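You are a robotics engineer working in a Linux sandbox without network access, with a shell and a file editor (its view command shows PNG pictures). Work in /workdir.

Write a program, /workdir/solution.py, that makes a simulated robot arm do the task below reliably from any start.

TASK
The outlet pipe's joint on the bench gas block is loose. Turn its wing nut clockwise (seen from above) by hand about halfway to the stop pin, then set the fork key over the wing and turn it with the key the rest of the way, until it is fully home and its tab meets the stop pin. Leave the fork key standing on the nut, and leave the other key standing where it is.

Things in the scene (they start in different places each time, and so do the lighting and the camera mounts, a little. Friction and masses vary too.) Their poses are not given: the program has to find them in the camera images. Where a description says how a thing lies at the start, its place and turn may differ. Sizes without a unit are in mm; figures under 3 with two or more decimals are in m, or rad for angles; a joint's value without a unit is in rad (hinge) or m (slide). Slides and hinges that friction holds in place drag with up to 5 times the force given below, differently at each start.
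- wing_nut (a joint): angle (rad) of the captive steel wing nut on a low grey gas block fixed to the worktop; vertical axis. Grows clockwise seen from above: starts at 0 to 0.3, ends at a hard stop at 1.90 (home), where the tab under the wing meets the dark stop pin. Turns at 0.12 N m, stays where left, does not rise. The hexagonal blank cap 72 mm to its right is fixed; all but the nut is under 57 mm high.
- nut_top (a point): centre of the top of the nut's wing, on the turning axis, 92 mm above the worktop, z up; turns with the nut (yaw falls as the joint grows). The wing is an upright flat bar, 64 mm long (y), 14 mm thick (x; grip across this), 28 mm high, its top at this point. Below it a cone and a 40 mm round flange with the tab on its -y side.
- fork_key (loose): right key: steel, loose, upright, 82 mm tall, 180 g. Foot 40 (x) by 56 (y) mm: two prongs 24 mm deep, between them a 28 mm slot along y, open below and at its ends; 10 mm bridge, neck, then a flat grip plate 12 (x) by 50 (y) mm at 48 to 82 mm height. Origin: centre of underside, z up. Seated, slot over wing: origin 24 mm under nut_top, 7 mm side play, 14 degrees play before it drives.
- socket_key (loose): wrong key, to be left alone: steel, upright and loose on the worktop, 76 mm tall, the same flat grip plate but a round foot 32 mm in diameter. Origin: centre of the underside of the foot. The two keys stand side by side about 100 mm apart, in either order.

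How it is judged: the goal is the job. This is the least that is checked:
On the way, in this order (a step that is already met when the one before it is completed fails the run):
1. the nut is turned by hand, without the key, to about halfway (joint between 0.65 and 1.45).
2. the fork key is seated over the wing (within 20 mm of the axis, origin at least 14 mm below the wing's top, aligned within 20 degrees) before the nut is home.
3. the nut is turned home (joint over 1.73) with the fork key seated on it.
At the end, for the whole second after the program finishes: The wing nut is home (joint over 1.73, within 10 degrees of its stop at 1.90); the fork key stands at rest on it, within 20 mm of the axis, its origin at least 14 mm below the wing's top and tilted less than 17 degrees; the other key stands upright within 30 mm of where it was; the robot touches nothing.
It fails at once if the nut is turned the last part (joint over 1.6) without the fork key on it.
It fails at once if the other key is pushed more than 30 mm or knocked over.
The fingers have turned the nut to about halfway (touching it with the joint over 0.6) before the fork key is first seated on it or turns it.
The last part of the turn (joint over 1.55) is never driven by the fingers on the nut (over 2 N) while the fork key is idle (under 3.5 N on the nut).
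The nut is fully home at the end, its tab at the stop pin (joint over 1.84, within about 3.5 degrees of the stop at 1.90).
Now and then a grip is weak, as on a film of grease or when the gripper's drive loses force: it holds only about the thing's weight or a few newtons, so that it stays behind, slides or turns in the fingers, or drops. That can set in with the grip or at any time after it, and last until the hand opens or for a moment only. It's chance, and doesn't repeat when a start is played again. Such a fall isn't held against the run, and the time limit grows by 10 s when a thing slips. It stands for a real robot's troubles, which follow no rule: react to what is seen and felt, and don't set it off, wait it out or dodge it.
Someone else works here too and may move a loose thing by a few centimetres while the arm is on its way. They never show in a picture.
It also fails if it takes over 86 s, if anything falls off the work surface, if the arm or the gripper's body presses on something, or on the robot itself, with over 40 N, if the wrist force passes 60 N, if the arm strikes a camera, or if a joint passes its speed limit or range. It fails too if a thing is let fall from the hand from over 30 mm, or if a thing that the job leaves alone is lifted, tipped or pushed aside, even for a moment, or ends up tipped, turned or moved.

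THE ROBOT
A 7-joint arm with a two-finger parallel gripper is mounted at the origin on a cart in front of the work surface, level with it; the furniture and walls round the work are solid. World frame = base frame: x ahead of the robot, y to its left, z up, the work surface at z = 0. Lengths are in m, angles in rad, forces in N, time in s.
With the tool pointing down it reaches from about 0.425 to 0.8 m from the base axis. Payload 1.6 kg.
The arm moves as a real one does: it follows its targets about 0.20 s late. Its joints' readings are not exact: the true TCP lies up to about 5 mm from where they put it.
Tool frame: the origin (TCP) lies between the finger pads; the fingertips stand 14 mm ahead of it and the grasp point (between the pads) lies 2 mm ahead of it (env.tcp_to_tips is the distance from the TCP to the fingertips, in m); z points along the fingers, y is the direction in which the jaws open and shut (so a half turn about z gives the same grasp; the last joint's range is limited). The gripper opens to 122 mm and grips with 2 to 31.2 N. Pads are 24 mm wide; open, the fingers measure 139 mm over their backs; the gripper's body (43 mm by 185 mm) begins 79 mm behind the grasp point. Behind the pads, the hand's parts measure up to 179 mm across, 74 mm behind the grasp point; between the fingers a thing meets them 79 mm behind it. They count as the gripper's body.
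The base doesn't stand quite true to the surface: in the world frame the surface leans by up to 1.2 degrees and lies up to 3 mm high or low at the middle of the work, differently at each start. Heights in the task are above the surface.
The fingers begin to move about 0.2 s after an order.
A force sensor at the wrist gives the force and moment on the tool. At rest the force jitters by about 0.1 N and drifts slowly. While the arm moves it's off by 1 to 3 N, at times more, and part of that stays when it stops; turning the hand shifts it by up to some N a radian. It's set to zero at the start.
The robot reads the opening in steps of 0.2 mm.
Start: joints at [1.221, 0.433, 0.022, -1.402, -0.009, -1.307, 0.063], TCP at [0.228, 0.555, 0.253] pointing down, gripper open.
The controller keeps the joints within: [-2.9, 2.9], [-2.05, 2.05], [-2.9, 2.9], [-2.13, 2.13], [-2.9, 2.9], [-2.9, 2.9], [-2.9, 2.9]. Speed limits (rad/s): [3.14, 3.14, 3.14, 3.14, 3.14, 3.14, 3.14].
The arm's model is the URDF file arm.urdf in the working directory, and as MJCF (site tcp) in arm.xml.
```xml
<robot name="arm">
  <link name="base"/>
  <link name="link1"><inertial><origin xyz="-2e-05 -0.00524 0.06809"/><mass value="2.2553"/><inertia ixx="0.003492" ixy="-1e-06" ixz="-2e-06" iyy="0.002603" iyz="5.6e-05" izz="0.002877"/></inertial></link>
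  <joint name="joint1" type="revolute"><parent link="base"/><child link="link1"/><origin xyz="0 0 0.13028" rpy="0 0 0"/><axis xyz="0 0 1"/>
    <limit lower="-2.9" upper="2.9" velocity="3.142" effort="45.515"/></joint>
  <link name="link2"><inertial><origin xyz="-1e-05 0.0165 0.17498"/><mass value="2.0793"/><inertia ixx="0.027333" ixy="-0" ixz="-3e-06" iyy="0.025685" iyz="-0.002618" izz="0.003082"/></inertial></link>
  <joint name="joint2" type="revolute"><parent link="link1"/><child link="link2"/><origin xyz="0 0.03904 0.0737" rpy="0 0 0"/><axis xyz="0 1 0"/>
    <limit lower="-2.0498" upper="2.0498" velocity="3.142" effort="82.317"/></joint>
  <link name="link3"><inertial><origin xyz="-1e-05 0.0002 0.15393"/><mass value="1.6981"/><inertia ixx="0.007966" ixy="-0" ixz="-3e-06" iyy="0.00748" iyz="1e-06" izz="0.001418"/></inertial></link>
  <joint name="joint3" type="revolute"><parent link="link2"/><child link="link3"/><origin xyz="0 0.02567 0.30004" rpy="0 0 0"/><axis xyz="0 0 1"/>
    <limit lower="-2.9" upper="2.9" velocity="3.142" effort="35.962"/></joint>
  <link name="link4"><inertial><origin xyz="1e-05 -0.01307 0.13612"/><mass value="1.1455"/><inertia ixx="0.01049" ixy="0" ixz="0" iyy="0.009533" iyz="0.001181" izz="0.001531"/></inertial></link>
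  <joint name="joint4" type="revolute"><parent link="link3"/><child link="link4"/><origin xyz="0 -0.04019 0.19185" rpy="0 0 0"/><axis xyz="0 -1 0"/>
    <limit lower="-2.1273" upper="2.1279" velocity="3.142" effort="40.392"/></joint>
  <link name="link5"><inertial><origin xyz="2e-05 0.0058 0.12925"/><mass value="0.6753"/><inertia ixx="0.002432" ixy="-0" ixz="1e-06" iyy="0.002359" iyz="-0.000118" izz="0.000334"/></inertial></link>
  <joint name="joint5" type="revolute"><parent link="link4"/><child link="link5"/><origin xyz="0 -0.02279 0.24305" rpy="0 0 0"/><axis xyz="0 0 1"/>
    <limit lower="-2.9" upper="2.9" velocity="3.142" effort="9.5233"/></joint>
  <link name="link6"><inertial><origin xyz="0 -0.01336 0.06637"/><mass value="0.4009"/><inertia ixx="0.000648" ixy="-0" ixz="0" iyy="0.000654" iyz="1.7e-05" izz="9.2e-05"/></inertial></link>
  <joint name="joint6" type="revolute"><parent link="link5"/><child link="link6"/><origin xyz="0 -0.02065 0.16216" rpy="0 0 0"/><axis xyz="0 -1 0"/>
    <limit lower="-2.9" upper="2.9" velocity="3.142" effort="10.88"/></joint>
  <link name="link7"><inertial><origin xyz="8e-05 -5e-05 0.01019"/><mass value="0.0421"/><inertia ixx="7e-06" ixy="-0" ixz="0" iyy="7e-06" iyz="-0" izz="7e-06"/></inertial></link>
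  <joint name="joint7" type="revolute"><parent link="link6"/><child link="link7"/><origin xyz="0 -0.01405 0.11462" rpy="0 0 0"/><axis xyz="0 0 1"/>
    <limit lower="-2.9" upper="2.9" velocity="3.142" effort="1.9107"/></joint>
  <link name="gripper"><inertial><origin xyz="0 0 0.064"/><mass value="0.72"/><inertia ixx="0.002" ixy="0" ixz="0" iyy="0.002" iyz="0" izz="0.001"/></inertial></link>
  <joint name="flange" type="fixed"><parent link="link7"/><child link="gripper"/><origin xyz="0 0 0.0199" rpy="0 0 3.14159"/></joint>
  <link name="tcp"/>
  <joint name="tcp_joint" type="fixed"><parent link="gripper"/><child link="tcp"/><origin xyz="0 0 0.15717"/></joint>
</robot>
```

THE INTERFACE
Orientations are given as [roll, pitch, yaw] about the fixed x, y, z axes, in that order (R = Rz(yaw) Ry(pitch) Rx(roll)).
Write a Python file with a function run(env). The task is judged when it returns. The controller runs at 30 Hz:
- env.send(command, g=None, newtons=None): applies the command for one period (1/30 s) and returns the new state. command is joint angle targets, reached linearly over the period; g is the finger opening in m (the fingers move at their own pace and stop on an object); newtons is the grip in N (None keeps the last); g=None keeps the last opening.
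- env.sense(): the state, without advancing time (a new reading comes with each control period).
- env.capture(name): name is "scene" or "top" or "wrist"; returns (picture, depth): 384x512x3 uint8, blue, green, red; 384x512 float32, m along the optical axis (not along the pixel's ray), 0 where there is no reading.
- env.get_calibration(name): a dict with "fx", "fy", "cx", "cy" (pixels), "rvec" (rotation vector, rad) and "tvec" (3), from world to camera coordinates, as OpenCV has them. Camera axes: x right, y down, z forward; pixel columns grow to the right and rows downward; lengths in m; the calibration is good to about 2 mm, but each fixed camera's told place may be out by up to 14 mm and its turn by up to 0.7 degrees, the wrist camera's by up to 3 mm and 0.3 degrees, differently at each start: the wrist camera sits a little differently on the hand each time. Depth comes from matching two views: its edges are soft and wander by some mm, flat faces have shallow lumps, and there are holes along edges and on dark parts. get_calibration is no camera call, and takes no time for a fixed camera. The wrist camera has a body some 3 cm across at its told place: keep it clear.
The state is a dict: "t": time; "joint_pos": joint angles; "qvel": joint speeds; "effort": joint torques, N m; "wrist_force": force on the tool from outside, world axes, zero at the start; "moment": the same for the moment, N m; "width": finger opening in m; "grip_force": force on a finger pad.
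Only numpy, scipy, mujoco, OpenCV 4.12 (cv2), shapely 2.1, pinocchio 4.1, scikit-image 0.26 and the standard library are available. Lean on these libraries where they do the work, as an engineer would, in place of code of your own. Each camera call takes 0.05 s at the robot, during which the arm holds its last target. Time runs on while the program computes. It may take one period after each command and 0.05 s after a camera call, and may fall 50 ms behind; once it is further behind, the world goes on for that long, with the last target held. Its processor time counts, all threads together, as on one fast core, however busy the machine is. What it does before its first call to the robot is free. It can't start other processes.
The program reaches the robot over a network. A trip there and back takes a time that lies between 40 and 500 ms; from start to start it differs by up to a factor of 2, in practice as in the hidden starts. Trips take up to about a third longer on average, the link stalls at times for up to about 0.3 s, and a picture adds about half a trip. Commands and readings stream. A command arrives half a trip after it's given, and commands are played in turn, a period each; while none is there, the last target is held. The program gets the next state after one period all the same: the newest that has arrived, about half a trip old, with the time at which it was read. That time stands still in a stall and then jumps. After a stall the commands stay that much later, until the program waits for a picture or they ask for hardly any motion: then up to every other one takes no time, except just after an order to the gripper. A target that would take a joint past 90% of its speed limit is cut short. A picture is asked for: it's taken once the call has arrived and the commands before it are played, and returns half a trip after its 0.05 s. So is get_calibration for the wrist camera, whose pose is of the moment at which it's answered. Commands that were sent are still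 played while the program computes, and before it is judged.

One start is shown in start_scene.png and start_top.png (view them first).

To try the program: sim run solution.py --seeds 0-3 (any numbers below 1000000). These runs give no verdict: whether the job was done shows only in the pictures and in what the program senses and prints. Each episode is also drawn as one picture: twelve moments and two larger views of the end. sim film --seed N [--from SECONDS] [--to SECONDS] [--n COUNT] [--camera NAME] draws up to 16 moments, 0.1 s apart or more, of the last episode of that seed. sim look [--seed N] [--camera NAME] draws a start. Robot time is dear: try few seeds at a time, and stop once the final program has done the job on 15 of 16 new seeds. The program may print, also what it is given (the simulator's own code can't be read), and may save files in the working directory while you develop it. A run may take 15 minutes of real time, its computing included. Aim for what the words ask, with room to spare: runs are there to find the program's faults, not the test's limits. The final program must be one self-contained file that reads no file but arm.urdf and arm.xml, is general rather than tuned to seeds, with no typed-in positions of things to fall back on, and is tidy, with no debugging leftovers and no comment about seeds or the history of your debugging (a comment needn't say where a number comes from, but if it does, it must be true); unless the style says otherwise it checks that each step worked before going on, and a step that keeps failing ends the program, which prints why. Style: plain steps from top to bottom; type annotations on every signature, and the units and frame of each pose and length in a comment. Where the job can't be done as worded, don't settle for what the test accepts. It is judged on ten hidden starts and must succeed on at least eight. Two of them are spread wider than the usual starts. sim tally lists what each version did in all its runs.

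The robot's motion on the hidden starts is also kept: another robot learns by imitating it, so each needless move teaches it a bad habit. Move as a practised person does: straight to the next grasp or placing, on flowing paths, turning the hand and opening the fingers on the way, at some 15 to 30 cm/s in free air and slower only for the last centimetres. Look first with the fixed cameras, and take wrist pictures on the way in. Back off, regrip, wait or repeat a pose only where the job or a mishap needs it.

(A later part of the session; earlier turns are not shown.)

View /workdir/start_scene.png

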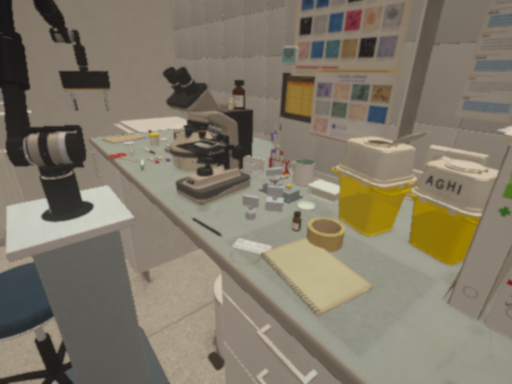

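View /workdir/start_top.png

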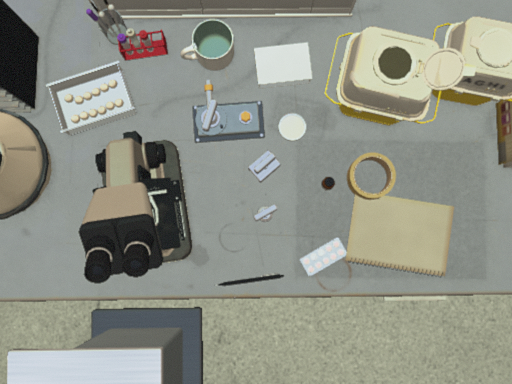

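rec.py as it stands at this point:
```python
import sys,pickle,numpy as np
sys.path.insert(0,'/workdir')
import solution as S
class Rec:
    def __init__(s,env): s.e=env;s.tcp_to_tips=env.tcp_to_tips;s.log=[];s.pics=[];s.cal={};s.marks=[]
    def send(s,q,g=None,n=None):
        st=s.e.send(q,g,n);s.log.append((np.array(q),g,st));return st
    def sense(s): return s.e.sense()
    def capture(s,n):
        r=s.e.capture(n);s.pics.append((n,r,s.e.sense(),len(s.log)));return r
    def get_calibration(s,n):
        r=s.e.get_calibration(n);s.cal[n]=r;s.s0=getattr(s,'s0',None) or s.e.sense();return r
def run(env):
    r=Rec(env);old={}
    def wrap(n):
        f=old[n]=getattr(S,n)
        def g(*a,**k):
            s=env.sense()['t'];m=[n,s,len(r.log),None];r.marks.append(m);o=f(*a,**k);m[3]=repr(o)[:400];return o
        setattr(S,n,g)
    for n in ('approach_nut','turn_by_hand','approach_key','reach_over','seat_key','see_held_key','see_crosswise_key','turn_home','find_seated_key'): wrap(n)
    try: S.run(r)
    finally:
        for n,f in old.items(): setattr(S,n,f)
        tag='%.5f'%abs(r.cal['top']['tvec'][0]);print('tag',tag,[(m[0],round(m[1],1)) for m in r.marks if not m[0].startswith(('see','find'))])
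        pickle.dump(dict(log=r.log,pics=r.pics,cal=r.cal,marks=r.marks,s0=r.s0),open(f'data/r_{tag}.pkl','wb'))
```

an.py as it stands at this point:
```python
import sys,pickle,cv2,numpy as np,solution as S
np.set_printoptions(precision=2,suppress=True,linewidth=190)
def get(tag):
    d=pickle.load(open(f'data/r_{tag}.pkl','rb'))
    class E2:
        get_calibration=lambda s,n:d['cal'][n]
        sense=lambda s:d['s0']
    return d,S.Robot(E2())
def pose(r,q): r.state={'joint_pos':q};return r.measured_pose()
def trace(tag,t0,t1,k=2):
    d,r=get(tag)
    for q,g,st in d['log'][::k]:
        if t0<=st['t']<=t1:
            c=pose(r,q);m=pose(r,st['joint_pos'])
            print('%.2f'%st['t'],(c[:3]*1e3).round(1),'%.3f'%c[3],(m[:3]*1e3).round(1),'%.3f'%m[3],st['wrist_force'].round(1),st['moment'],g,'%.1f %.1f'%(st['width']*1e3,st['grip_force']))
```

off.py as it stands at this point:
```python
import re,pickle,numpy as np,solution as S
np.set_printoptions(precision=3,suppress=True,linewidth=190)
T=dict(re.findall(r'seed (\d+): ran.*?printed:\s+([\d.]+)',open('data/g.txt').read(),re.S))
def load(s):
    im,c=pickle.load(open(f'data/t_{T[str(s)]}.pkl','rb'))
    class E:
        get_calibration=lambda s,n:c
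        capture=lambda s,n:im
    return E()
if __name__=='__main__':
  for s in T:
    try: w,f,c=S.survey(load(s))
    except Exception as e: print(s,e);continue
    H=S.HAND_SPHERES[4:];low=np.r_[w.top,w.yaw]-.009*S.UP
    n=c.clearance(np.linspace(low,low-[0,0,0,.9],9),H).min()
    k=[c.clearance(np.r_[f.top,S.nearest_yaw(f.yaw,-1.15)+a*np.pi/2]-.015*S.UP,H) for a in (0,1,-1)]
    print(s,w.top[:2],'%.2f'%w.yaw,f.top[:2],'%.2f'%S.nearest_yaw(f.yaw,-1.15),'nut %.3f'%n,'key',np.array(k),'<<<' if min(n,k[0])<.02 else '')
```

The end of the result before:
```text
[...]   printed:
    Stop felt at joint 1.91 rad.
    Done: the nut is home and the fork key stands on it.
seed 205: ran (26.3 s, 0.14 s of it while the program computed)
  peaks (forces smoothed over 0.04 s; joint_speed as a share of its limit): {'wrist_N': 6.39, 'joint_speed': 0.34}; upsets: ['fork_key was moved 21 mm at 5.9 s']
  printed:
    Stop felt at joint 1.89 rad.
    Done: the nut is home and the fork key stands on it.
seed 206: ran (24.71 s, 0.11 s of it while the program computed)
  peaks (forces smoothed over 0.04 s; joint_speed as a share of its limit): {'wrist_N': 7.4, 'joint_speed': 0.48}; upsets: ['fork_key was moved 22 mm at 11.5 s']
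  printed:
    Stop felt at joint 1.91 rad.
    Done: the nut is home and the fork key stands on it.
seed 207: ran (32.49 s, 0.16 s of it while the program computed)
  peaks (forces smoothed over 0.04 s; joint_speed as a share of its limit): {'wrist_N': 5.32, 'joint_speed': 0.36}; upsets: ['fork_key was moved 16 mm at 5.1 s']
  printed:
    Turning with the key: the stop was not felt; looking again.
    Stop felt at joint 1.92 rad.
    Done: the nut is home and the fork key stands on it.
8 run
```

```bash
cd /workdir && sim run rec.py --seeds 201,207 2>&1 | grep -v drawn
```

```text
seed 201: ran (25.33 s, 0.19 s of it while the program computed)
  peaks (forces smoothed over 0.04 s; joint_speed as a share of its limit): {'wrist_N': 4.06, 'joint_speed': 0.46}
  printed:
    Stop felt at joint 1.92 rad.
    Done: the nut is home and the fork key stands on it.
    tag 0.37792 [('approach_nut', 0.6), ('turn_by_hand', 5.7), ('reach_over', 5.7), ('approach_key', 10.1), ('reach_over', 12.8), ('seat_key', 14.9), ('turn_home', 19.1)]
seed 207: ran (24.28 s, 0.13 s of it while the program computed)
  peaks (forces smoothed over 0.04 s; joint_speed as a share of its limit): {'wrist_N': 6.08, 'joint_speed': 0.27}; upsets: ['fork_key was moved 16 mm at 5.1 s']
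  printed:
    Stop felt at joint 1.92 rad.
    Done: the nut is home and the fork key stands on it.
    tag 0.35272 [('approach_nut', 0.6), ('turn_by_hand', 5.9), ('reach_over', 5.9), ('approach_key', 10.0), ('reach_over', 12.2), ('seat_key', 14.3), ('turn_home', 18.1)]
2 run
```

```bash
cd /workdir && ls -t pics | grep -E '_(201|207)\.png'; python -c "
from an import *
for t,a in (('0.37792',19.1),('0.35272',18.1)):
  d,r=get(t);print([m[3] for m in d['marks'] if m[0] in('approach_nut','see_held_key')])
  tq=[(st['t'],st['moment'][2]) for q,g,st in d['log'] if 7<st['t']<10.3]; print(np.array(tq)[::3,1])
  trace(t,a-.2,a+4,2);print()"
```

```text
film_186_207.png
film_186_201.png
film_184_207.png
film_184_201.png
['Nut(wing=Bar(top=array([ 0.59302423, -0.2703385 ,  0.09290667]), yaw=np.float64(-0.08298021094330554)), zero_yaw=np.float64(-0.08437084218189672), drag=0.6)', '(0.000851699684455233, np.float64(-0.0140990037996921), -0.020490666373297866)']
[-0.01 -0.02  0.   -0.01 -0.01 -0.01 -0.01  0.    0.    0.02  0.01  0.01  0.04  0.22  0.62  0.6   0.6   0.6   0.6   0.59  0.6   0.6   0.6   0.6   0.6   0.59  0.6   0.59  0.6   0.58  0.58
  0.58  0.39]
18.92 [ 592.  -268.6  138.6] -1.050 [ 592.1 -268.7  149.4] -1.050 [ 0.7 -0.5 -0.3] [ 0.02 -0.01 -0.01] 0.0 11.8 31.0
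18.98 [ 592.  -268.6  138.3] -1.050 [ 592.1 -268.7  147.4] -1.050 [ 0.9 -0.8 -0.1] [ 0.02 -0.03 -0.01] 0.0 11.8 31.0
19.04 [ 592.  -268.6  138.3] -1.050 [ 592.1 -268.6  145.7] -1.050 [ 0.8 -0.2 -0. ] [ 0.01 -0.02 -0.01] 0.0 11.8 31.0
19.11 [ 592.  -268.6  138.3] -1.050 [ 592.  -268.6  143.7] -1.050 [ 0.9 -0.9 -0.4] [ 0.02 -0.02 -0.  ] 0.0 11.8 31.0
19.18 [ 592.  -268.6  138.3] -1.051 [ 592.  -268.6  141.7] -1.050 [ 0.5 -0.1 -0.8] [ 0.01 -0.02 -0.01] 0.0 11.8 31.0
19.24 [ 592.  -268.6  138.3] -1.061 [ 592.  -268.5  140.4] -1.050 [ 0.6 -0.7 -0.5] [ 0.02 -0.02 -0.  ] 0.0 11.8 31.0
19.31 [ 592.1 -268.5  138.3] -1.086 [ 592.  -268.5  139.4] -1.050 [ 0.8 -0.6 -0.4] [ 0.03 -0.02 -0.  ] 0.0 11.8 31.0
19.38 [ 592.1 -268.5  138.3] -1.126 [ 592.  -268.7  138.9] -1.050 [ 0.6 -0.4 -0.3] [ 0.02 -0.02 -0.01] 0.0 11.8 31.0
19.45 [ 592.2 -268.5  138.3] -1.175 [ 592.  -268.6  138.7] -1.049 [ 0.9 -0.2 -0.3] [ 0.03 -0.02 -0.01] 0.0 11.8 31.0
19.51 [ 592.3 -268.5  138.3] -1.225 [ 592.1 -268.6  138.5] -1.050 [ 0.9 -0.2 -0.2] [ 0.03 -0.02 -0.  ] 0.0 11.8 31.0
19.57 [ 592.4 -268.4  138.3] -1.275 [ 592.  -268.7  138.5] -1.055 [ 1.  -0.4 -0.2] [ 0.01 -0.01 -0.01] 0.0 11.8 31.0
19.65 [ 592.4 -268.4  138.3] -1.325 [ 592.1 -268.6  138.4] -1.069 [ 0.7 -0.7 -0.1] [ 0.02 -0.03 -0.01] 0.0 11.8 31.0
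19.71 [ 592.5 -268.4  138.3] -1.375 [ 592.1 -268.6  138.4] -1.089 [ 0.6 -0.6 -0.1] [ 0.02 -0.03 -0.  ] 0.0 11.8 31.0
19.78 [ 592.5 -268.4  138.3] -1.425 [ 592.  -268.7  138.3] -1.126 [ 0.8 -0.5  0.1] [ 0.02 -0.01  0.  ] 0.0 11.8 31.0
19.84 [ 592.6 -268.4  138.3] -1.475 [ 592.  -268.6  138.3] -1.161 [ 0.5 -0.1  0.2] [ 0.01 -0.01 -0.  ] 0.0 11.8 31.0
19.90 [ 592.6 -268.5  138.3] -1.525 [ 592.1 -268.6  138.2] -1.200 [ 1.2  0.  -0.4] [ 0.02 -0.02 -0.01] 0.0 11.8 31.0
19.98 [ 592.7 -268.5  138.3] -1.575 [ 592.  -268.7  138.2] -1.253 [ 0.4 -0.7 -0.5] [ 0.01 -0.02 -0.  ] 0.0 11.8 31.0
20.04 [ 592.7 -268.5  138.3] -1.625 [ 592.2 -268.5  138.1] -1.298 [ 0.9 -0.5 -0.7] [ 0.1  -0.07  0.01] 0.0 11.8 31.0
20.11 [ 592.8 -268.5  138.3] -1.675 [ 593.1 -268.6  138. ] -1.331 [ 0.3 -1.1 -0.4] [ 0.07 -0.04  0.2 ] 0.0 11.8 31.0
20.18 [ 592.9 -268.5  138.3] -1.725 [ 593.2 -268.6  138. ] -1.367 [ 0.9 -1.4 -0.3] [-0.02  0.03  0.59] 0.0 12.0 31.2
20.25 [ 593.1 -268.5  138.3] -1.775 [ 593.3 -268.6  138. ] -1.417 [ 0.6 -1.4  0.4] [ 0.02 -0.03  0.59] 0.0 12.0 31.2
20.32 [ 593.2 -268.6  138.3] -1.825 [ 593.3 -268.5  138. ] -1.465 [ 0.8 -1.5  1.3] [-0.03 -0.01  0.59] 0.0 12.0 31.2
20.38 [ 593.3 -268.6  138.3] -1.875 [ 593.4 -268.5  138. ] -1.513 [ 0.6 -1.5  0.2] [ 0.02 -0.03  0.59] 0.0 12.0 31.2
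20.44 [ 593.4 -268.6  138.3] -1.925 [ 593.4 -268.5  138. ] -1.556 [ 0.4 -1.  -0.2] [ 0.01 -0.02  0.59] 0.0 12.0 31.2
20.52 [ 593.5 -268.6  138.3] -1.975 [ 593.5 -268.5  138. ] -1.611 [ 1.4 -0.5 -0. ] [ 0.02 -0.02  0.6 ] 0.0 12.0 31.2
20.57 [ 593.6 -268.7  138.3] -2.024 [ 593.5 -268.4  137.9] -1.648 [ 0.9 -0.8  1. ] [ 0.02 -0.02  0.6 ] 0.0 12.0 31.2
20.64 [ 593.6 -268.7  138.3] -2.073 [ 593.6 -268.4  137.9] -1.704 [ 0.9 -0.8  1.3] [ 0.01 -0.03  0.59] 0.0 12.0 31.2
20.71 [ 593.7 -268.7  138.3] -2.118 [ 593.6 -268.4  137.9] -1.754 [ 0.9 -1.   1.3] [ 0.   -0.04  0.6 ] 0.0 12.0 31.2
20.78 [ 593.8 -268.7  138.3] -2.154 [ 593.7 -268.4  137.9] -1.810 [ 0.9 -1.   1.4] [ 0.01 -0.06  0.59] 0.0 12.0 31.2
20.85 [ 593.8 -268.7  138.3] -2.179 [ 593.8 -268.4  137.8] -1.860 [ 0.8 -0.9  1.5] [ 0.01 -0.07  0.61] 0.0 12.0 31.2
20.91 [ 593.8 -268.7  138.3] -2.194 [ 593.8 -268.4  137.8] -1.903 [ 1.5 -1.   1.6] [-0.01 -0.08  0.61] 0.0 12.0 31.2
20.98 [ 593.8 -268.7  138.3] -2.202 [ 593.8 -268.4  137.8] -1.959 [ 0.9 -0.7  0.5] [-0.01 -0.1   0.6 ] 0.0 12.0 31.2
21.05 [ 593.8 -268.7  138.3] -2.208 [ 593.9 -268.4  137.8] -2.007 [ 1.3 -1.2  2. ] [-0.03 -0.12  0.6 ] 0.0 12.0 31.2
21.12 [ 593.9 -268.7  138.3] -2.213 [ 593.9 -268.4  137.8] -2.050 [ 1.  -1.1  1.6] [-0.05 -0.15  0.59] 0.0 12.0 31.2
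21.18 [ 593.9 -268.6  138.3] -2.218 [ 594.  -268.4  137.8] -2.087 [ 1.2 -1.3  2.1] [-0.05 -0.16  0.59] 0.0 12.0 31.2
21.25 [ 593.9 -268.6  138.3] -2.224 [ 594.  -268.4  137.8] -2.115 [ 0.9 -1.6  2. ] [-0.06 -0.17  0.58] 0.0 12.0 31.2
21.31 [ 593.9 -268.6  138.3] -2.229 [ 594.  -268.5  137.7] -2.135 [ 1.1 -1.1  1.9] [-0.08 -0.21  0.6 ] 0.0 12.0 31.2
21.38 [ 593.9 -268.6  138.3] -2.234 [ 594.1 -268.5  137.8] -2.161 [ 1.8 -1.8  1.3] [-0.12 -0.3   0.58] 0.0 12.0 31.2
21.44 [ 594.  -268.6  138.3] -2.240 [ 594.1 -268.5  137.8] -2.176 [ 2.  -1.6  0.9] [-0.15 -0.33  0.59] 0.0 12.0 31.2
21.52 [ 594.  -268.6  138.3] -2.245 [ 594.1 -268.5  137.8] -2.191 [ 1.8 -2.1  0.5] [-0.18 -0.35  0.59] 0.0 12.0 31.2
21.57 [ 594.  -268.6  138.3] -2.250 [ 594.2 -268.5  137.8] -2.200 [ 1.8 -1.5  0.5] [-0.2  -0.36  0.58] 0.0 12.0 31.2
21.65 [ 594.  -268.6  138.3] -2.256 [ 594.2 -268.5  137.8] -2.210 [ 1.5 -1.7  0.5] [-0.2  -0.39  0.59] 0.0 12.0 31.2
21.71 [ 594.1 -268.6  138.3] -2.261 [ 594.2 -268.5  137.8] -2.217 [ 2.  -1.8  0. ] [-0.24 -0.41  0.58] 0.0 12.0 31.2
21.78 [ 594.1 -268.6  138.3] -2.266 [ 594.2 -268.5  137.8] -2.225 [ 2.2 -1.7 -0.5] [-0.24 -0.42  0.59] 0.0 12.0 31.2
21.85 [ 594.1 -268.6  138.3] -2.272 [ 594.2 -268.5  137.8] -2.231 [ 2.3 -1.6 -0.3] [-0.26 -0.44  0.59] 0.0 12.0 31.2
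21.91 [ 594.1 -268.6  138.3] -2.277 [ 594.2 -268.5  137.8] -2.235 [ 2.3 -1.7 -0.7] [-0.25 -0.46  0.62] 0.0 12.0 31.2
21.98 [ 594.1 -268.6  138.3] -2.282 [ 594.2 -268.5  137.8] -2.238 [ 2.6 -1.8 -1. ] [-0.23 -0.48  0.68] 0.0 12.0 31.3
22.04 [ 594.2 -268.6  138.3] -2.288 [ 594.2 -268.5  137.8] -2.241 [ 2.5 -1.7 -1. ] [-0.23 -0.5   0.72] 0.0 12.0 31.3
22.11 [ 594.2 -268.6  138.3] -2.293 [ 594.2 -268.5  137.8] -2.244 [ 2.4 -1.7 -1.4] [-0.23 -0.51  0.77] 0.0 12.0 31.4
22.18 [ 594.2 -268.6  138.3] -2.266 [ 594.2 -268.5  137.8] -2.247 [ 2.2 -1.7 -1.5] [-0.22 -0.52  0.83] 0.0 12.0 31.5
22.25 [ 594.2 -268.6  138.3] -2.239 [ 594.2 -268.5  137.8] -2.251 [ 2.2 -2.1 -1.5] [-0.26 -0.52  0.87] 0.0 12.0 31.7
22.31 [ 594.2 -268.6  138.3] -2.211 [ 594.2 -268.5  137.8] -2.254 [ 2.2 -2.2 -1.8] [-0.29 -0.51  0.9 ] 0.0 12.1 31.8
22.38 [ 594.2 -268.6  138.3] -2.184 [ 594.2 -268.4  137.8] -2.262 [ 2.1 -2.2 -2. ] [-0.31 -0.5   0.9 ] 0.0 12.1 31.9
22.44 [ 594.2 -268.6  138.3] -2.184 [ 594.2 -268.4  137.9] -2.265 [ 2.1 -2.4 -2.1] [-0.36 -0.49  0.9 ] 0.046 12.1 32.0
22.51 [ 594.2 -268.6  138.3] -2.184 [ 594.2 -268.4  137.9] -2.265 [ 2.2 -2.5 -2.1] [-0.39 -0.48  0.9 ] 0.046 12.3 32.0
22.57 [ 594.2 -268.6  138.4] -2.184 [ 594.2 -268.4  137.8] -2.257 [ 1.9 -2.6 -2.4] [-0.44 -0.48  0.79] 0.046 12.1 31.7
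22.65 [ 594.2 -268.6  140. ] -2.184 [ 594.2 -268.4  137.9] -2.244 [ 2.1 -2.8 -2.2] [-0.48 -0.5   0.6 ] 0.046 12.0 31.2
22.72 [ 594.2 -268.6  145.5] -2.184 [ 594.3 -268.5  137.9] -2.233 [ 2.3 -2.6 -2.2] [-0.49 -0.48  0.35] 0.046 12.0 31.0
22.78 [ 594.2 -268.6  155.8] -2.184 [ 594.4 -268.1  138.4] -2.225 [ 1.7 -2.4 -0.2] [-0.35 -0.42  0.1 ] 0.046 11.8 31.0
22.85 [ 594.2 -268.6  168.9] -2.184 [ 594.3 -265.8  138.3] -2.222 [ 0.3 -0.2  2.1] [ 0.09 -0.02 -0.01] 0.046 13.3 0.0
22.92 [ 594.2 -268.6  181.8] -2.184 [ 592.4 -264.6  138.5] -2.213 [-0.4  0.3  2.4] [ 0.11  0.03 -0.  ] 0.046 22.6 0.0
22.97 [ 594.2 -268.6  192.7] -2.184 [ 593.8 -265.4  138.6] -2.206 [ 0.7 -0.2  2.1] [ 0.05 -0.03  0.  ] 0.046 31.5 0.0
23.04 [ 594.2 -268.6  201. ] -2.184 [ 593.9 -267.4  139.1] -2.200 [ 1.1 -1.   1.8] [-0.03 -0.05  0.01] 0.046 42.6 0.0

['Nut(wing=Bar(top=array([ 0.59684361, -0.27604594,  0.09450923]), yaw=np.float64(-0.24859814888177123)), zero_yaw=np.float64(-0.11041867891247437), drag=0.6)', '(0.0009061139368929903, np.float64(-0.013577609271796081), -0.016171523877631194)']
[0.01 0.01 0.01 0.02 0.02 0.01 0.02 0.02 0.02 0.01 0.01 0.02 0.   0.   0.01 0.15 0.56 0.58 0.58 0.58 0.58 0.58 0.58 0.58 0.59 0.59 0.59 0.59 0.59 0.57 0.57 0.57 0.36]
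17.94 [ 596.  -274.4  140.9] -1.079 [ 596.1 -274.3  152.3] -1.079 [-1.7  0.3 -1.9] [0.   0.06 0.01] 0.0 11.8 31.0
18.01 [ 596.  -274.4  140.4] -1.079 [ 596.1 -274.4  150.3] -1.079 [-1.1 -0.1 -1.1] [0.01 0.06 0.02] 0.0 11.8 31.0
18.07 [ 596.  -274.4  140.3] -1.079 [ 596.1 -274.3  148.3] -1.079 [-1.4  0.  -1. ] [0.01 0.05 0.01] 0.0 11.8 31.0
18.14 [ 596.  -274.4  140.3] -1.079 [ 596.1 -274.3  146.3] -1.079 [-1.2  0.  -1.6] [0.02 0.06 0.01] 0.0 11.8 31.0
18.21 [ 596.  -274.4  140.3] -1.080 [ 596.  -274.3  144.4] -1.079 [-1.9  0.3 -1.3] [0.01 0.07 0.01] 0.0 11.8 31.0
18.27 [ 596.  -274.4  140.3] -1.084 [ 596.  -274.3  143. ] -1.079 [-1.3  0.2 -1.6] [0.01 0.06 0.02] 0.0 11.8 31.0
18.34 [ 596.  -274.4  140.3] -1.101 [ 596.  -274.2  141.7] -1.079 [-1.4  0.1 -2. ] [0.01 0.05 0.01] 0.0 11.8 31.0
18.41 [ 596.1 -274.3  140.3] -1.134 [ 596.  -274.3  141.1] -1.079 [-1.3  0.1 -2.1] [0.01 0.05 0.02] 0.0 11.8 31.0
18.48 [ 596.1 -274.3  140.3] -1.180 [ 596.  -274.3  140.7] -1.079 [-1.2  0.3 -1.6] [0.01 0.05 0.01] 0.0 11.8 31.0
18.54 [ 596.2 -274.3  140.3] -1.229 [ 596.1 -274.3  140.6] -1.079 [-1.3  0.2 -1.6] [0.01 0.05 0.03] 0.0 11.8 31.0
18.61 [ 596.3 -274.2  140.3] -1.279 [ 596.1 -274.3  140.5] -1.082 [-1.5  0.4 -1.5] [0.01 0.06 0.01] 0.0 11.8 31.0
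18.68 [ 596.4 -274.2  140.3] -1.329 [ 596.1 -274.3  140.5] -1.090 [-1.1  0.2 -1.5] [0.02 0.06 0.02] 0.0 11.8 31.0
18.74 [ 596.4 -274.2  140.3] -1.379 [ 596.1 -274.3  140.4] -1.109 [-1.3 -0.  -1.4] [0.01 0.06 0.02] 0.0 11.8 31.0
18.81 [ 596.5 -274.2  140.3] -1.429 [ 596.1 -274.3  140.4] -1.137 [-1.4 -0.  -1.6] [0.01 0.06 0.01] 0.0 11.8 31.0
18.87 [ 596.5 -274.2  140.3] -1.479 [ 596.1 -274.3  140.3] -1.170 [-1.2 -0.2 -1.5] [0.01 0.05 0.02] 0.0 11.8 31.0
18.93 [ 596.6 -274.2  140.3] -1.529 [ 596.1 -274.3  140.3] -1.212 [-1.7  0.1 -1.8] [0.02 0.06 0.01] 0.0 11.8 31.0
19.01 [ 596.6 -274.2  140.3] -1.579 [ 596.1 -274.3  140.2] -1.264 [-1.4  0.7 -1.4] [0.01 0.05 0.02] 0.0 11.8 31.0
19.07 [ 596.7 -274.2  140.3] -1.629 [ 596.1 -274.3  140.2] -1.306 [-1.8 -0.3 -1.6] [0.01 0.06 0.01] 0.0 11.8 31.0
19.13 [ 596.7 -274.2  140.3] -1.679 [ 595.7 -274.4  140.1] -1.348 [-1.8 -0.3 -1.6] [-0.03  0.19  0.02] 0.0 11.8 31.0
19.21 [ 596.7 -274.3  140.3] -1.729 [ 595.7 -274.4  140.1] -1.377 [-2.  -0.2 -1.6] [0.01 0.25 0.61] 0.0 12.0 31.1
19.27 [ 596.7 -274.3  140.3] -1.779 [ 595.9 -274.3  140.1] -1.418 [-1.9  0.4 -1. ] [-0.03  0.26  0.57] 0.0 12.0 31.1
19.34 [ 596.7 -274.3  140.3] -1.829 [ 596.1 -274.   140.1] -1.470 [-1.6 -0.1 -1.9] [-0.03  0.26  0.58] 0.0 12.0 31.1
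19.41 [ 596.7 -274.3  140.3] -1.879 [ 596.3 -273.8  140.1] -1.518 [-2.4 -0.4 -1.6] [-0.07  0.27  0.58] 0.0 12.0 31.1
19.48 [ 596.8 -274.3  140.3] -1.929 [ 596.5 -273.8  140.1] -1.568 [-1.6 -0.6 -1.4] [-0.08  0.22  0.57] 0.0 12.0 31.1
19.53 [ 596.8 -274.3  140.3] -1.979 [ 596.6 -273.8  140.1] -1.612 [-2.1  0.2 -1.1] [-0.07  0.16  0.58] 0.0 12.0 31.1
19.60 [ 596.9 -274.3  140.3] -2.029 [ 596.7 -273.7  140. ] -1.662 [-0.9 -0.2 -1.2] [-0.08  0.12  0.58] 0.0 12.0 31.1
19.68 [ 597.  -274.3  140.3] -2.079 [ 596.9 -273.7  140. ] -1.718 [-1.2  0.  -1.6] [-0.1   0.1   0.59] 0.0 12.0 31.1
19.74 [ 597.  -274.2  140.3] -2.126 [ 597.  -273.7  140. ] -1.768 [-1.  -0.  -1.4] [-0.1   0.08  0.57] 0.0 12.0 31.1
19.81 [ 597.1 -274.2  140.3] -2.166 [ 597.2 -273.7  140. ] -1.817 [-1.2 -0.2 -1.1] [-0.09  0.09  0.58] 0.0 12.0 31.1
19.88 [ 597.1 -274.2  140.3] -2.196 [ 597.3 -273.7  140. ] -1.867 [-1.3  0.  -1. ] [-0.11  0.09  0.57] 0.0 12.0 31.1
19.94 [ 597.2 -274.2  140.3] -2.215 [ 597.5 -273.7  140. ] -1.917 [-1.5 -0.3 -1.6] [-0.1   0.1   0.58] 0.0 12.0 31.1
20.01 [ 597.2 -274.2  140.3] -2.225 [ 597.6 -273.8  140. ] -1.967 [-1.   0.4 -1.5] [-0.12  0.08  0.58] 0.0 12.0 31.1
20.07 [ 597.3 -274.1  140.3] -2.231 [ 597.8 -273.8  140. ] -2.009 [-1.3 -0.4 -1.3] [-0.13  0.11  0.58] 0.0 12.0 31.1
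20.14 [ 597.3 -274.1  140.3] -2.237 [ 597.9 -273.8  140. ] -2.060 [-0.8  0.1 -0.5] [-0.13  0.11  0.58] 0.0 12.0 31.1
20.21 [ 597.4 -274.1  140.3] -2.242 [ 598.  -273.9  140. ] -2.099 [-1.1  0.  -0.8] [-0.14  0.11  0.57] 0.0 12.0 31.1
20.27 [ 597.5 -274.1  140.3] -2.247 [ 598.1 -273.9  140. ] -2.130 [-0.7 -0.2 -0.9] [-0.12  0.11  0.57] 0.0 12.0 31.1
20.34 [ 597.6 -274.1  140.3] -2.253 [ 598.2 -273.9  140. ] -2.153 [-1.   0.1 -1. ] [-0.1   0.1   0.57] 0.0 12.0 31.1
20.41 [ 597.6 -274.   140.3] -2.258 [ 598.3 -273.9  140. ] -2.177 [-0.9 -0.5 -0.7] [-0.19  0.12  0.56] 0.0 12.0 31.1
20.48 [ 597.7 -274.   140.3] -2.263 [ 598.5 -273.6  139.8] -2.196 [-1.1 -0.1 -0.7] [-0.19 -0.02  0.56] 0.0 12.0 31.1
20.52 [ 597.8 -274.   140.3] -2.269 [ 598.5 -273.5  139.8] -2.207 [-0.4 -0.7 -1.1] [-0.31 -0.14  0.57] 0.0 12.0 31.1
20.61 [ 597.9 -273.9  140.3] -2.274 [ 598.6 -273.4  139.8] -2.222 [ 0.6 -1.3 -1.5] [-0.39 -0.29  0.56] 0.0 12.0 31.1
20.68 [ 597.9 -273.9  140.3] -2.279 [ 598.6 -273.5  139.8] -2.232 [ 0.8 -1.2 -1.7] [-0.43 -0.35  0.57] 0.0 12.0 31.1
20.73 [ 598.  -273.9  140.3] -2.285 [ 598.6 -273.5  139.8] -2.240 [ 0.9 -1.5 -2. ] [-0.39 -0.41  0.56] 0.0 12.0 31.1
20.80 [ 598.1 -273.8  140.3] -2.290 [ 598.7 -273.5  139.8] -2.247 [ 1.1 -1.3 -2.6] [-0.43 -0.47  0.58] 0.0 12.0 31.1
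20.88 [ 598.1 -273.8  140.3] -2.295 [ 598.7 -273.5  139.8] -2.256 [ 1.5 -0.9 -2.4] [-0.41 -0.53  0.58] 0.0 12.0 31.1
20.94 [ 598.2 -273.8  140.3] -2.301 [ 598.7 -273.6  139.8] -2.260 [ 2.  -1.2 -2.7] [-0.42 -0.56  0.64] 0.0 12.0 31.2
21.01 [ 598.3 -273.8  140.3] -2.306 [ 598.7 -273.5  139.9] -2.263 [ 1.8 -1.5 -3.1] [-0.46 -0.58  0.69] 0.0 12.0 31.3
21.07 [ 598.3 -273.8  140.3] -2.311 [ 598.7 -273.5  139.9] -2.267 [ 1.7 -1.8 -3.2] [-0.49 -0.61  0.74] 0.0 12.0 31.4
21.14 [ 598.3 -273.8  140.3] -2.285 [ 598.6 -273.5  139.9] -2.270 [ 2.1 -1.8 -3.6] [-0.49 -0.63  0.78] 0.0 12.0 31.5
21.21 [ 598.3 -273.8  140.3] -2.259 [ 598.6 -273.5  139.9] -2.274 [ 2.5 -2.2 -3.6] [-0.52 -0.66  0.82] 0.0 12.1 31.7
21.27 [ 598.3 -273.8  140.3] -2.233 [ 598.6 -273.5  139.9] -2.277 [ 2.3 -2.2 -3.8] [-0.54 -0.66  0.87] 0.0 12.1 31.8
21.34 [ 598.3 -273.8  140.3] -2.207 [ 598.6 -273.5  139.9] -2.281 [ 2.4 -2.2 -4.3] [-0.54 -0.68  0.9 ] 0.0 12.1 32.0
21.41 [ 598.3 -273.8  140.3] -2.207 [ 598.6 -273.5  139.9] -2.283 [ 2.4 -2.3 -4.5] [-0.57 -0.7   0.92] 0.046 12.1 32.0
21.48 [ 598.3 -273.8  140.3] -2.207 [ 598.6 -273.5  139.9] -2.282 [ 2.5 -2.3 -4.4] [-0.59 -0.71  0.91] 0.046 12.1 32.0
21.54 [ 598.3 -273.8  140.4] -2.207 [ 598.8 -273.2  140.3] -2.274 [ 2.2 -1.6 -3.3] [-0.46 -0.73  0.77] 0.046 12.0 31.5
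21.61 [ 598.3 -273.8  142. ] -2.207 [ 599.1 -273.   140.4] -2.263 [ 2.1 -2.  -3.1] [-0.52 -0.69  0.57] 0.046 12.0 31.2
21.67 [ 598.3 -273.8  147.5] -2.207 [ 599.3 -272.8  140.6] -2.255 [ 2.2 -1.4 -2.9] [-0.43 -0.74  0.33] 0.046 11.8 31.0
21.74 [ 598.3 -273.8  157.8] -2.207 [ 599.3 -272.6  140.8] -2.245 [ 2.  -1.5 -1.9] [-0.45 -0.66  0.11] 0.046 11.8 31.0
21.81 [ 598.3 -273.8  170.9] -2.207 [ 596.9 -271.1  140.5] -2.250 [-0.9  1.5  0.3] [0.13 0.01 0.  ] 0.046 14.0 0.0
21.88 [ 598.3 -273.8  183.8] -2.207 [ 595.1 -272.4  140.2] -2.231 [-2.5  0.  -0.8] [-0.    0.04  0.01] 0.046 23.9 0.0
21.94 [ 598.3 -273.8  194.8] -2.207 [ 596.  -274.9  141.1] -2.226 [-2.1  0.3  0.6] [0.01 0.08 0.01] 0.046 36.3 0.0
22.01 [ 598.3 -273.8  203. ] -2.207 [ 593.7 -274.8  140.9] -2.223 [-1.7  0.3 -1.5] [-0.    0.06  0.01] 0.046 43.6 0.0
22.07 [ 598.3 -273.8  207.9] -2.207 [ 594.  -274.   143.4] -2.219 [-1.2  0.9 -1.7] [0.03 0.04 0.02] 0.046 45.5 0.0
```

```bash
cd /workdir && sim run rec.py --seeds 208-215,201,207 2>&1 | grep -v drawn | sed 's/ \[(.approach_nut.*//; s/peaks (.*limit)//' | tee /tmp/o.txt; cat > chk.py <<'E'
from an import *
import re
for s,t in re.findall(r'seed (\d+): ran.*?tag ([\d.]+)',open('/tmp/o.txt').read(),re.S):
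    d,r=get(t);m=[x for x in d['marks'] if x[0]=='turn_home'][0];k=[x for x in d['marks'] if x[0]=='approach_key'][0]
    h=[st['moment'][2] for q,g,st in d['log'][k[2]-25:k[2]-8]]
    L=d['log'][m[2]:m[2]+135];tq=np.array([st['moment'][2] for q,g,st in L]);w=np.array([st['width'] if st['grip_force']>20 else 0 for q,g,st in L])
    print(s,'hand %.2f key %.2f..%.2f peak %.2f width %.1f'%(np.median(h),tq[40:65].min(),tq[40:65].max(),tq.max(),w.max()*1e3),[x[3][:60] for x in d['marks'] if x[0]=='see_held_key'])
E
python chk.py
```

```text
seed 208: ran (26.34 s, 0.21 s of it while the program computed)
  : {'wrist_N': 4.78, 'joint_speed': 0.32}
  printed:
    Stop felt at joint 1.90 rad.
    Done: the nut is home and the fork key stands on it.
    tag 0.36643
seed 209: ran (25.61 s, 0.21 s of it while the program computed)
  : {'wrist_N': 7.13, 'joint_speed': 0.53}
  printed:
    Stop felt at joint 1.91 rad.
    Done: the nut is home and the fork key stands on it.
    tag 0.35946
seed 210: ran (25.35 s, 0.17 s of it while the program computed)
  : {'wrist_N': 5.79, 'joint_speed': 0.44}; upsets: ['fork_key was moved 23 mm at 11.3 s']
  printed:
    Stop felt at joint 1.94 rad.
    Done: the nut is home and the fork key stands on it.
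    tag 0.40078
seed 211: ran (26.42 s, 0.12 s of it while the program computed)
  : {'wrist_N': 3.21, 'joint_speed': 0.26}; upsets: ['fork_key was moved 22 mm at 6.7 s']
  printed:
    Stop felt at joint 1.88 rad.
    Done: the nut is home and the fork key stands on it.
    tag 0.37669
seed 212: ran (26.07 s, 0.19 s of it while the program computed)
  : {'wrist_N': 3.1, 'joint_speed': 0.42}
  printed:
    Stop felt at joint 1.91 rad.
    Done: the nut is home and the fork key stands on it.
    tag 0.34626
seed 213: ran (30.67 s, 0.22 s of it while the program computed)
  : {'wrist_N': 5.32, 'joint_speed': 0.39}
  printed:
    Turning with the key: the grip went weak; looking again.
    Stop felt at joint 1.91 rad.
    Done: the nut is home and the fork key stands on it.
    tag 0.33925
seed 214: ran (25.08 s, 0.2 s of it while the program computed)
  : {'wrist_N': 5.65, 'joint_speed': 0.52}; upsets: ['fork_key was moved 24 mm at 5.4 s']
  printed:
    Stop felt at joint 1.94 rad.
    Done: the nut is home and the fork key stands on it.
    tag 0.34586
seed 215: ran (27.43 s, 0.23 s of it while the program computed)
  : {'wrist_N': 11.99, 'joint_speed': 0.51}; upsets: ['fork_key was moved 25 mm at 5.4 s']
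  printed:
    Turning with the key: the hand bumped into something; looking again.
    Stop felt at joint 1.90 rad.
    Done: the nut is home and the fork key stands on it.
    tag 0.37930
seed 201: ran (25.18 s, 0.19 s of it while the program computed)
  : {'wrist_N': 3.12, 'joint_speed': 0.46}
  printed:
    Stop felt at joint 1.91 rad.
    Done: the nut is home and the fork key stands on it.
    tag 0.37792
seed 207: ran (24.29 s, 0.23 s of it while the program computed)
  : {'wrist_N': 2.8, 'joint_speed': 0.28}; upsets: ['fork_key was moved 16 mm at 5.1 s']
  printed:
    Stop felt at joint 1.91 rad.
    Done: the nut is home and the fork key stands on it.
    tag 0.35272
10 run
208 hand 0.20 key 0.18..0.20 peak 0.86 width 12.0 ['(-0.0008960770271961762, np.float64(-0.01055868999415896), -']
209 hand 0.50 key 0.51..0.53 peak 0.88 width 12.1 ['(0.003147393726624162, np.float64(-0.012957421002204246), 0.']
210 hand 0.36 key 0.32..0.35 peak 0.70 width 12.0 ['(0.002056082660669048, np.float64(-0.01524725248858923), -0.']
211 hand 0.26 key 0.25..0.27 peak 0.89 width 12.1 ['(-0.0005366545098418902, np.float64(-0.01404357631257443), 0']
212 hand 0.16 key 0.13..0.16 peak 0.84 width 12.1 ['(0.0009129280950627844, np.float64(-0.014994856852417185), 0']
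213 hand 0.21 key -0.04..0.06 peak 0.21 width 11.8 ['(0.004824348963352029, np.float64(-0.013097986986016275), -0']
214 hand 0.57 key 0.55..0.57 peak 0.97 width 12.3 ['(-0.003239563755008147, np.float64(-0.012593950019815251), -']
215 hand 0.35 key 0.32..0.35 peak 0.84 width 12.0 ['(0.002525411194288075, np.float64(-0.013187423000402033), 0.']
201 hand 0.59 key 0.59..0.61 peak 0.97 width 12.1 ['(-0.00032049264327359966, np.float64(-0.013703375072200864),']
207 hand 0.59 key 0.56..0.59 peak 0.96 width 12.1 ['(0.0013152382978267926, np.float64(-0.013484232008303648), -']
```

```bash
cd /workdir && python -c "
from an import *
d,r=get('0.37930')
for m in d['marks']: print(m)
a=[m for m in d['marks'] if m[0]=='reach_over'][1][1]
trace('0.37930',a-.3,a+3.2,2)"; python - <<'E'
import pickle,cv2,numpy as np
d=pickle.load(open('/workdir/data/r_0.37930.pkl','rb'))
cv2.imwrite('/tmp/c.png',np.hstack([d['pics'][i][1][0] for i in (0,2,3)]))
E
```

View /tmp/c.png

```text
['approach_nut', 0.6167, 0, 'Nut(wing=Bar(top=array([ 0.5826951 , -0.33161414,  0.09024816]), yaw=np.float64(-0.12932188994672522)), zero_yaw=np.float64(0.03236491859759183), drag=0.6)']
['turn_by_hand', 6.1667, 155, 'None']
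['reach_over', 6.2, 155, 'None']
['approach_key', 10.2, 275, 'Grasp(pose=array([ 0.405327  , -0.40754855,  0.08346812,  0.49137366]), skew=0.0, room=np.float64(0.06956388324027332))']
['find_seated_key', 12.5917, 335, 'None']
['reach_over', 12.5917, 335, None]
['approach_key', 14.1333, 381, 'Grasp(pose=array([ 0.40623976, -0.40875769,  0.08324214,  0.48952514]), skew=0.0, room=np.float64(0.06928467164803458))']
['find_seated_key', 15.45, 409, 'None']
['reach_over', 15.45, 409, 'None']
['seat_key', 17.475, 470, 'None']
['see_held_key', 19.9417, 533, '(0.002525411194288075, np.float64(-0.013187423000402033), 0.029704973560699812)']
['turn_home', 21.4333, 578, 'None']
['find_seated_key', 25.975, 702, 'Bar(top=array([ 0.58496959, -0.32741145,  0.14899617]), yaw=1.0631939365624927)']
12.67 [ 398.3 -433.9  135.2] 0.469 [ 398.  -434.4  135.1] 0.466 [ 1.1 -0.1  1.6] [-0.01 -0.03  0.  ] 0.046 46.0 0.0
12.72 [ 398.6 -433.   134.9] 0.469 [ 397.8 -434.5  135.3] 0.467 [1.3 0.1 1.6] [-0.   -0.04  0.01] 0.046 46.0 0.0
12.80 [ 399.4 -430.   133.7] 0.472 [ 397.8 -434.5  135.3] 0.467 [1.1 0.1 1.9] [-0.01 -0.03  0.01] 0.046 46.0 0.0
12.87 [ 400.8 -424.7  130.5] 0.477 [ 397.8 -434.5  135.4] 0.467 [ 1.2 -0.1  1.7] [-0.   -0.04  0.  ] 0.046 46.0 0.0
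12.92 [ 402.5 -418.4  125. ] 0.482 [ 397.6 -434.6  135.4] 0.467 [ 0.9 -0.   1.7] [-0.01 -0.03  0.01] 0.046 46.0 0.0
12.99 [ 403.8 -413.2  117.7] 0.486 [ 397.6 -434.5  135.3] 0.467 [ 1.1 -0.4  1.7] [-0.01 -0.03  0.  ] 0.046 46.0 0.0
13.07 [ 404.6 -410.2  109.7] 0.489 [ 397.5 -434.3  135.1] 0.467 [ 1.1 -0.6  1.8] [-0.01 -0.03  0.01] 0.046 46.0 0.0
13.12 [ 405.  -408.7  102.4] 0.490 [ 397.7 -433.2  134.6] 0.469 [ 1.4 -0.6  1.8] [-0.03 -0.02  0.  ] 0.046 46.0 0.0
13.20 [ 405.2 -408.1   96.6] 0.491 [ 398.8 -429.9  132.8] 0.472 [ 1.1 -0.8  1.5] [-0.02 -0.02  0.01] 0.046 46.0 0.0
13.27 [ 405.3 -407.8   92.1] 0.491 [ 400.4 -425.1  129.6] 0.476 [ 1.5 -0.3  1.8] [-0.02 -0.03  0.01] 0.046 46.0 0.0
13.33 [ 405.3 -407.7   88.5] 0.491 [ 402.1 -419.8  124.8] 0.481 [ 1.9 -0.7  1.3] [ 0.01 -0.04  0.  ] 0.046 46.0 0.0
13.39 [ 405.3 -407.6   85.1] 0.491 [ 403.4 -415.8  120.9] 0.484 [1.3 0.1 2.3] [ 0.03 -0.03  0.01] 0.046 46.0 0.0
13.47 [ 405.3 -407.6   81.8] 0.491 [ 405.  -412.7  115.9] 0.488 [ 1.4 -0.8  2.8] [-0.   -0.03 -0.  ] 0.046 46.0 0.0
13.53 [ 405.3 -407.6   78.4] 0.491 [ 405.7 -410.5  109.2] 0.490 [ 0.2 -0.1  2.1] [ 0.01 -0.03  0.  ] 0.046 46.0 0.0
13.59 [ 405.3 -407.6   75.1] 0.491 [ 405.6 -409.3  103.5] 0.491 [ 0.7 -0.7  1.7] [ 0.01 -0.03  0.01] 0.046 46.0 0.0
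13.66 [ 405.3 -407.6   72.1] 0.491 [ 405.5 -408.8   97.8] 0.491 [1.1 0.3 2.6] [ 0.01 -0.03  0.01] 0.046 46.0 0.0
13.72 [ 405.3 -407.5   69.9] 0.491 [ 405.3 -408.5   92.7] 0.491 [ 0.9 -0.4  2. ] [-0.   -0.02  0.  ] 0.046 46.0 0.0
13.80 [ 405.3 -407.5   68.8] 0.491 [ 406.7 -411.    90.5] 0.493 [ 1.3 -1.5  9.4] [-0.01  0.02  0.03] 0.046 46.0 3.5
13.86 [ 405.3 -407.5   68.5] 0.491 [ 408.1 -415.9   89.2] 0.498 [ 2.3 -4.6 11.5] [-0.34 -0.08  0.04] 0.046 46.0 5.2
13.92 [ 406.7 -411.7   79. ] 0.495 [ 407.4 -418.1   87.7] 0.494 [ 2.1 -4.  10.2] [-0.34 -0.08  0.02] 0.046 46.0 3.9
13.99 [ 408.1 -415.9   89.4] 0.498 [ 403.6 -415.2   80.2] 0.491 [-0.  -0.7  1.3] [-0.12  0.05  0.02] 0.046 46.0 0.3
14.06 [ 408.1 -415.9   89.4] 0.498 [ 404.6 -407.6   74.7] 0.483 [-0.6  1.6  2.7] [ 0.12  0.11 -0.01] 0.046 46.0 0.0
14.13 [ 408.1 -415.9   89.4] 0.498 [ 408.5 -404.7   71.6] 0.493 [1.2 0.6 1.3] [ 0.02 -0.07  0.  ] 0.046 46.0 0.0
14.20 [ 408.1 -415.9   89.5] 0.498 [ 410.4 -403.1   70.5] 0.500 [1.9 0.9 1. ] [ 0.08 -0.11  0.01] 0.046 46.0 0.0
14.26 [ 408.1 -415.9   91. ] 0.498 [ 409.1 -404.3   71.3] 0.502 [ 0.3 -0.6  1.1] [-0.07 -0.02  0.01] 0.046 46.0 0.1
14.33 [ 408.1 -415.9   96.1] 0.498 [ 407.2 -407.1   75.1] 0.501 [0.7 0.8 1.7] [ 0.01 -0.03  0.01] 0.046 46.0 0.0
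14.39 [ 407.5 -416.3  105.3] 0.498 [ 406.3 -410.7   78.2] 0.498 [1.2 0.3 1.7] [-0.01 -0.04  0.01] 0.046 46.0 0.0
14.47 [ 405.3 -417.4  116.3] 0.498 [ 405.4 -415.5   81. ] 0.493 [ 1.3 -0.9  1.1] [-0.07 -0.06  0.  ] 0.046 46.0 0.0
14.53 [ 401.  -419.8  125.6] 0.498 [ 406.2 -415.3   83.3] 0.494 [ 0.5 -0.7  1.3] [-0.03 -0.01  0.  ] 0.046 46.0 0.0
14.59 [ 395.7 -422.7  131.7] 0.498 [ 407.9 -414.4   85.1] 0.497 [ 0.5 -0.3  1. ] [-0.02 -0.04  0.  ] 0.046 46.0 0.0
14.67 [ 391.4 -425.   135.1] 0.498 [ 408.4 -414.1   89.2] 0.499 [ 1.4 -0.7  0.8] [-0.   -0.04  0.02] 0.046 46.0 0.0
14.72 [ 389.4 -426.1  136.6] 0.498 [ 408.1 -414.5   94.5] 0.499 [1.5 0.  0.3] [-0.   -0.04  0.01] 0.046 46.0 0.0
14.79 [ 388.8 -426.4  137. ] 0.498 [ 407.2 -415.6  103.1] 0.499 [0.6 0.4 1.1] [-0.01 -0.05  0.01] 0.046 46.0 0.0
14.87 [ 388.8 -426.4  137. ] 0.498 [ 405.4 -417.4  114. ] 0.500 [ 1.4 -0.   2.1] [ 0.01 -0.06  0.  ] 0.046 46.0 0.0
14.93 [ 388.8 -426.4  137. ] 0.498 [ 402.7 -419.1  121.5] 0.500 [ 0.1 -0.2  1.3] [ 0.01 -0.05  0.01] 0.046 46.0 0.0
14.99 [ 388.8 -426.4  137. ] 0.498 [ 398.5 -421.6  128.1] 0.500 [0.6 0.2 1.5] [ 0.01 -0.04  0.01] 0.046 46.0 0.0
15.06 [ 388.8 -426.4  137. ] 0.498 [ 393.7 -424.4  132.4] 0.497 [ 1.3 -0.6  2.3] [ 0.01 -0.04  0.01] 0.046 46.0 0.0
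15.52 [ 388.8 -426.4  137. ] 0.498 [ 387.8 -426.5  136.7] 0.496 [ 1.2 -0.   1.7] [-0.01 -0.04  0.01] 0.046 46.0 0.0
15.58 [ 389.5 -425.7  136.6] 0.497 [ 387.8 -426.5  136.8] 0.496 [ 1.1 -0.3  1.7] [-0.02 -0.03  0.01] 0.046 46.0 0.0
15.64 [ 391.6 -423.6  135.2] 0.496 [ 388.1 -426.4  136.8] 0.497 [ 1.4 -0.2  1.6] [ 0.01 -0.05  0.01] 0.046 46.0 0.0
15.71 [ 395.3 -419.8  131.6] 0.495 [ 388.  -426.7  136.9] 0.496 [ 1.4 -0.4  1.5] [-0.01 -0.03  0.  ] 0.046 46.0 0.0
15.78 [ 399.5 -415.6  125.6] 0.493 [ 388.1 -426.7  136.9] 0.496 [ 1.  -0.3  1.7] [-0.   -0.03  0.01] 0.046 46.0 0.0
```

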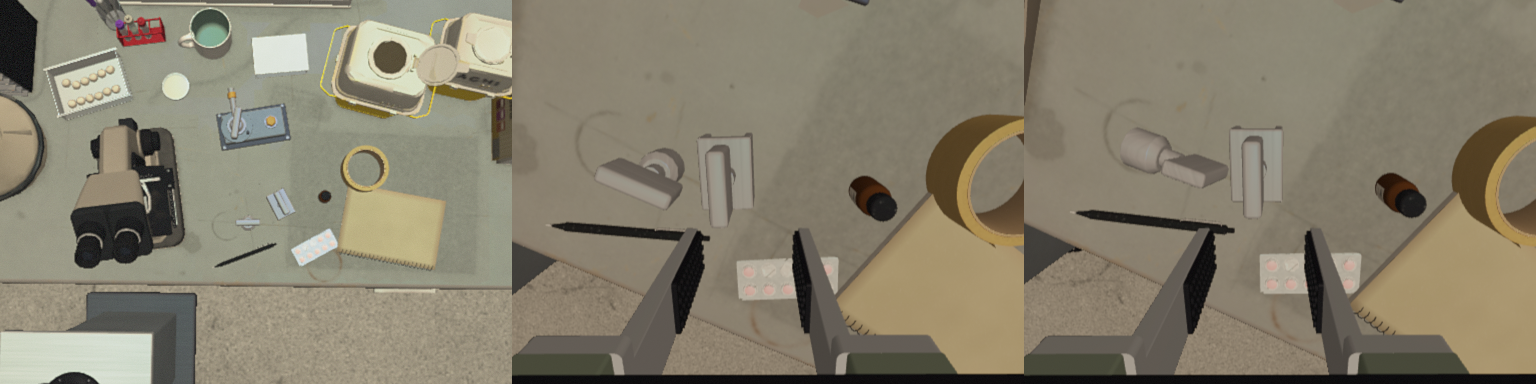

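```bash
cd /workdir && sim tally | tail -5; python -c "
from an import *
from off import T,load
d,r=get('0.37930')
n,im,st,i=d['pics'][1];r.state=st;r.trim_mount(S.transform(r.mount,S.back_project(im[1],r.lens)))
n,im,st,i=d['pics'][2];r.state=st;r.pose=r.measured_pose();v=r.view(S.transform(r.mount,S.back_project(im[1],r.lens)));f=S.facing_camera(r,S.find_fork(v,.007))
o=v.points[...,:2]-f.top[:2];u,w=o@S.heading(f.yaw),o@S.heading(f.yaw+1.5708)
print([np.hypot(*(b.top-f.top)[:2]) for b in S.find_bars(v,.076,.05,.007)])
img=np.zeros((500,500,3),np.uint8)
k=(abs(u)<.08)&(abs(w)<.08)&(v.height>.02)
for a,b,h in sorted(zip(u[k],w[k],v.height[k]),key=lambda t:t[2]): cv2.circle(img,(int(250-b*3000),int(250-a*3000)),1,(0,0,255) if h>.06 else (0,255,255) if h>.048 else (90,90,90),-1)
for s in(1,-1):cv2.rectangle(img,(250+s*69,214),(250+s*96,286),(0,255,0),1)
cv2.imwrite('/tmp/c.png',img)
D=[]
for s in T:
  e=load(s);c=e.get_calibration(0);v=S.level(S.transform(S.camera_frame(c),S.back_project(e.capture(0)[1],c)));f=S.find_fork(v,.018)
  x=sorted(np.hypot(*(b.top-f.top)[:2]) for b in S.find_bars(v,.078,.05,.018));D.append(x[1] if len(x)>1 else 1)
print(np.percentile(D,[0,5,25,50,75])*1e3)
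"
```

View /tmp/c.png

```text
version 12, grab.py: 80 runs, on seeds 100-179; peak wrist force 2 N, highest fall 0 mm, largest shift of a thing to be left alone 0 mm
version 13, rec.py: 13 runs, on seeds 24,103,107,110,127,132,152,169; peak wrist force 8 N, highest fall 1 mm, largest shift of a thing to be left alone 4 mm
version 14, solution.py: 4 runs, on seeds 103,152,172,175; peak wrist force 6 N, highest fall 0 mm, largest shift of a thing to be left alone 0 mm
version 15, rec.py: 14 runs, on seeds 110,152,201,207-215; peak wrist force 12 N, highest fall 0 mm, largest shift of a thing to be left alone 50 mm
version 16, solution.py as it stands: 8 runs, on seeds 200-207; peak wrist force 7 N, highest fall 0 mm, largest shift of a thing to be left alone 0 mm
[np.float64(0.0013000000000000173), np.float64(0.054213190469226125)]
[ 69.646  75.734  91.095 102.563 137.095]
```

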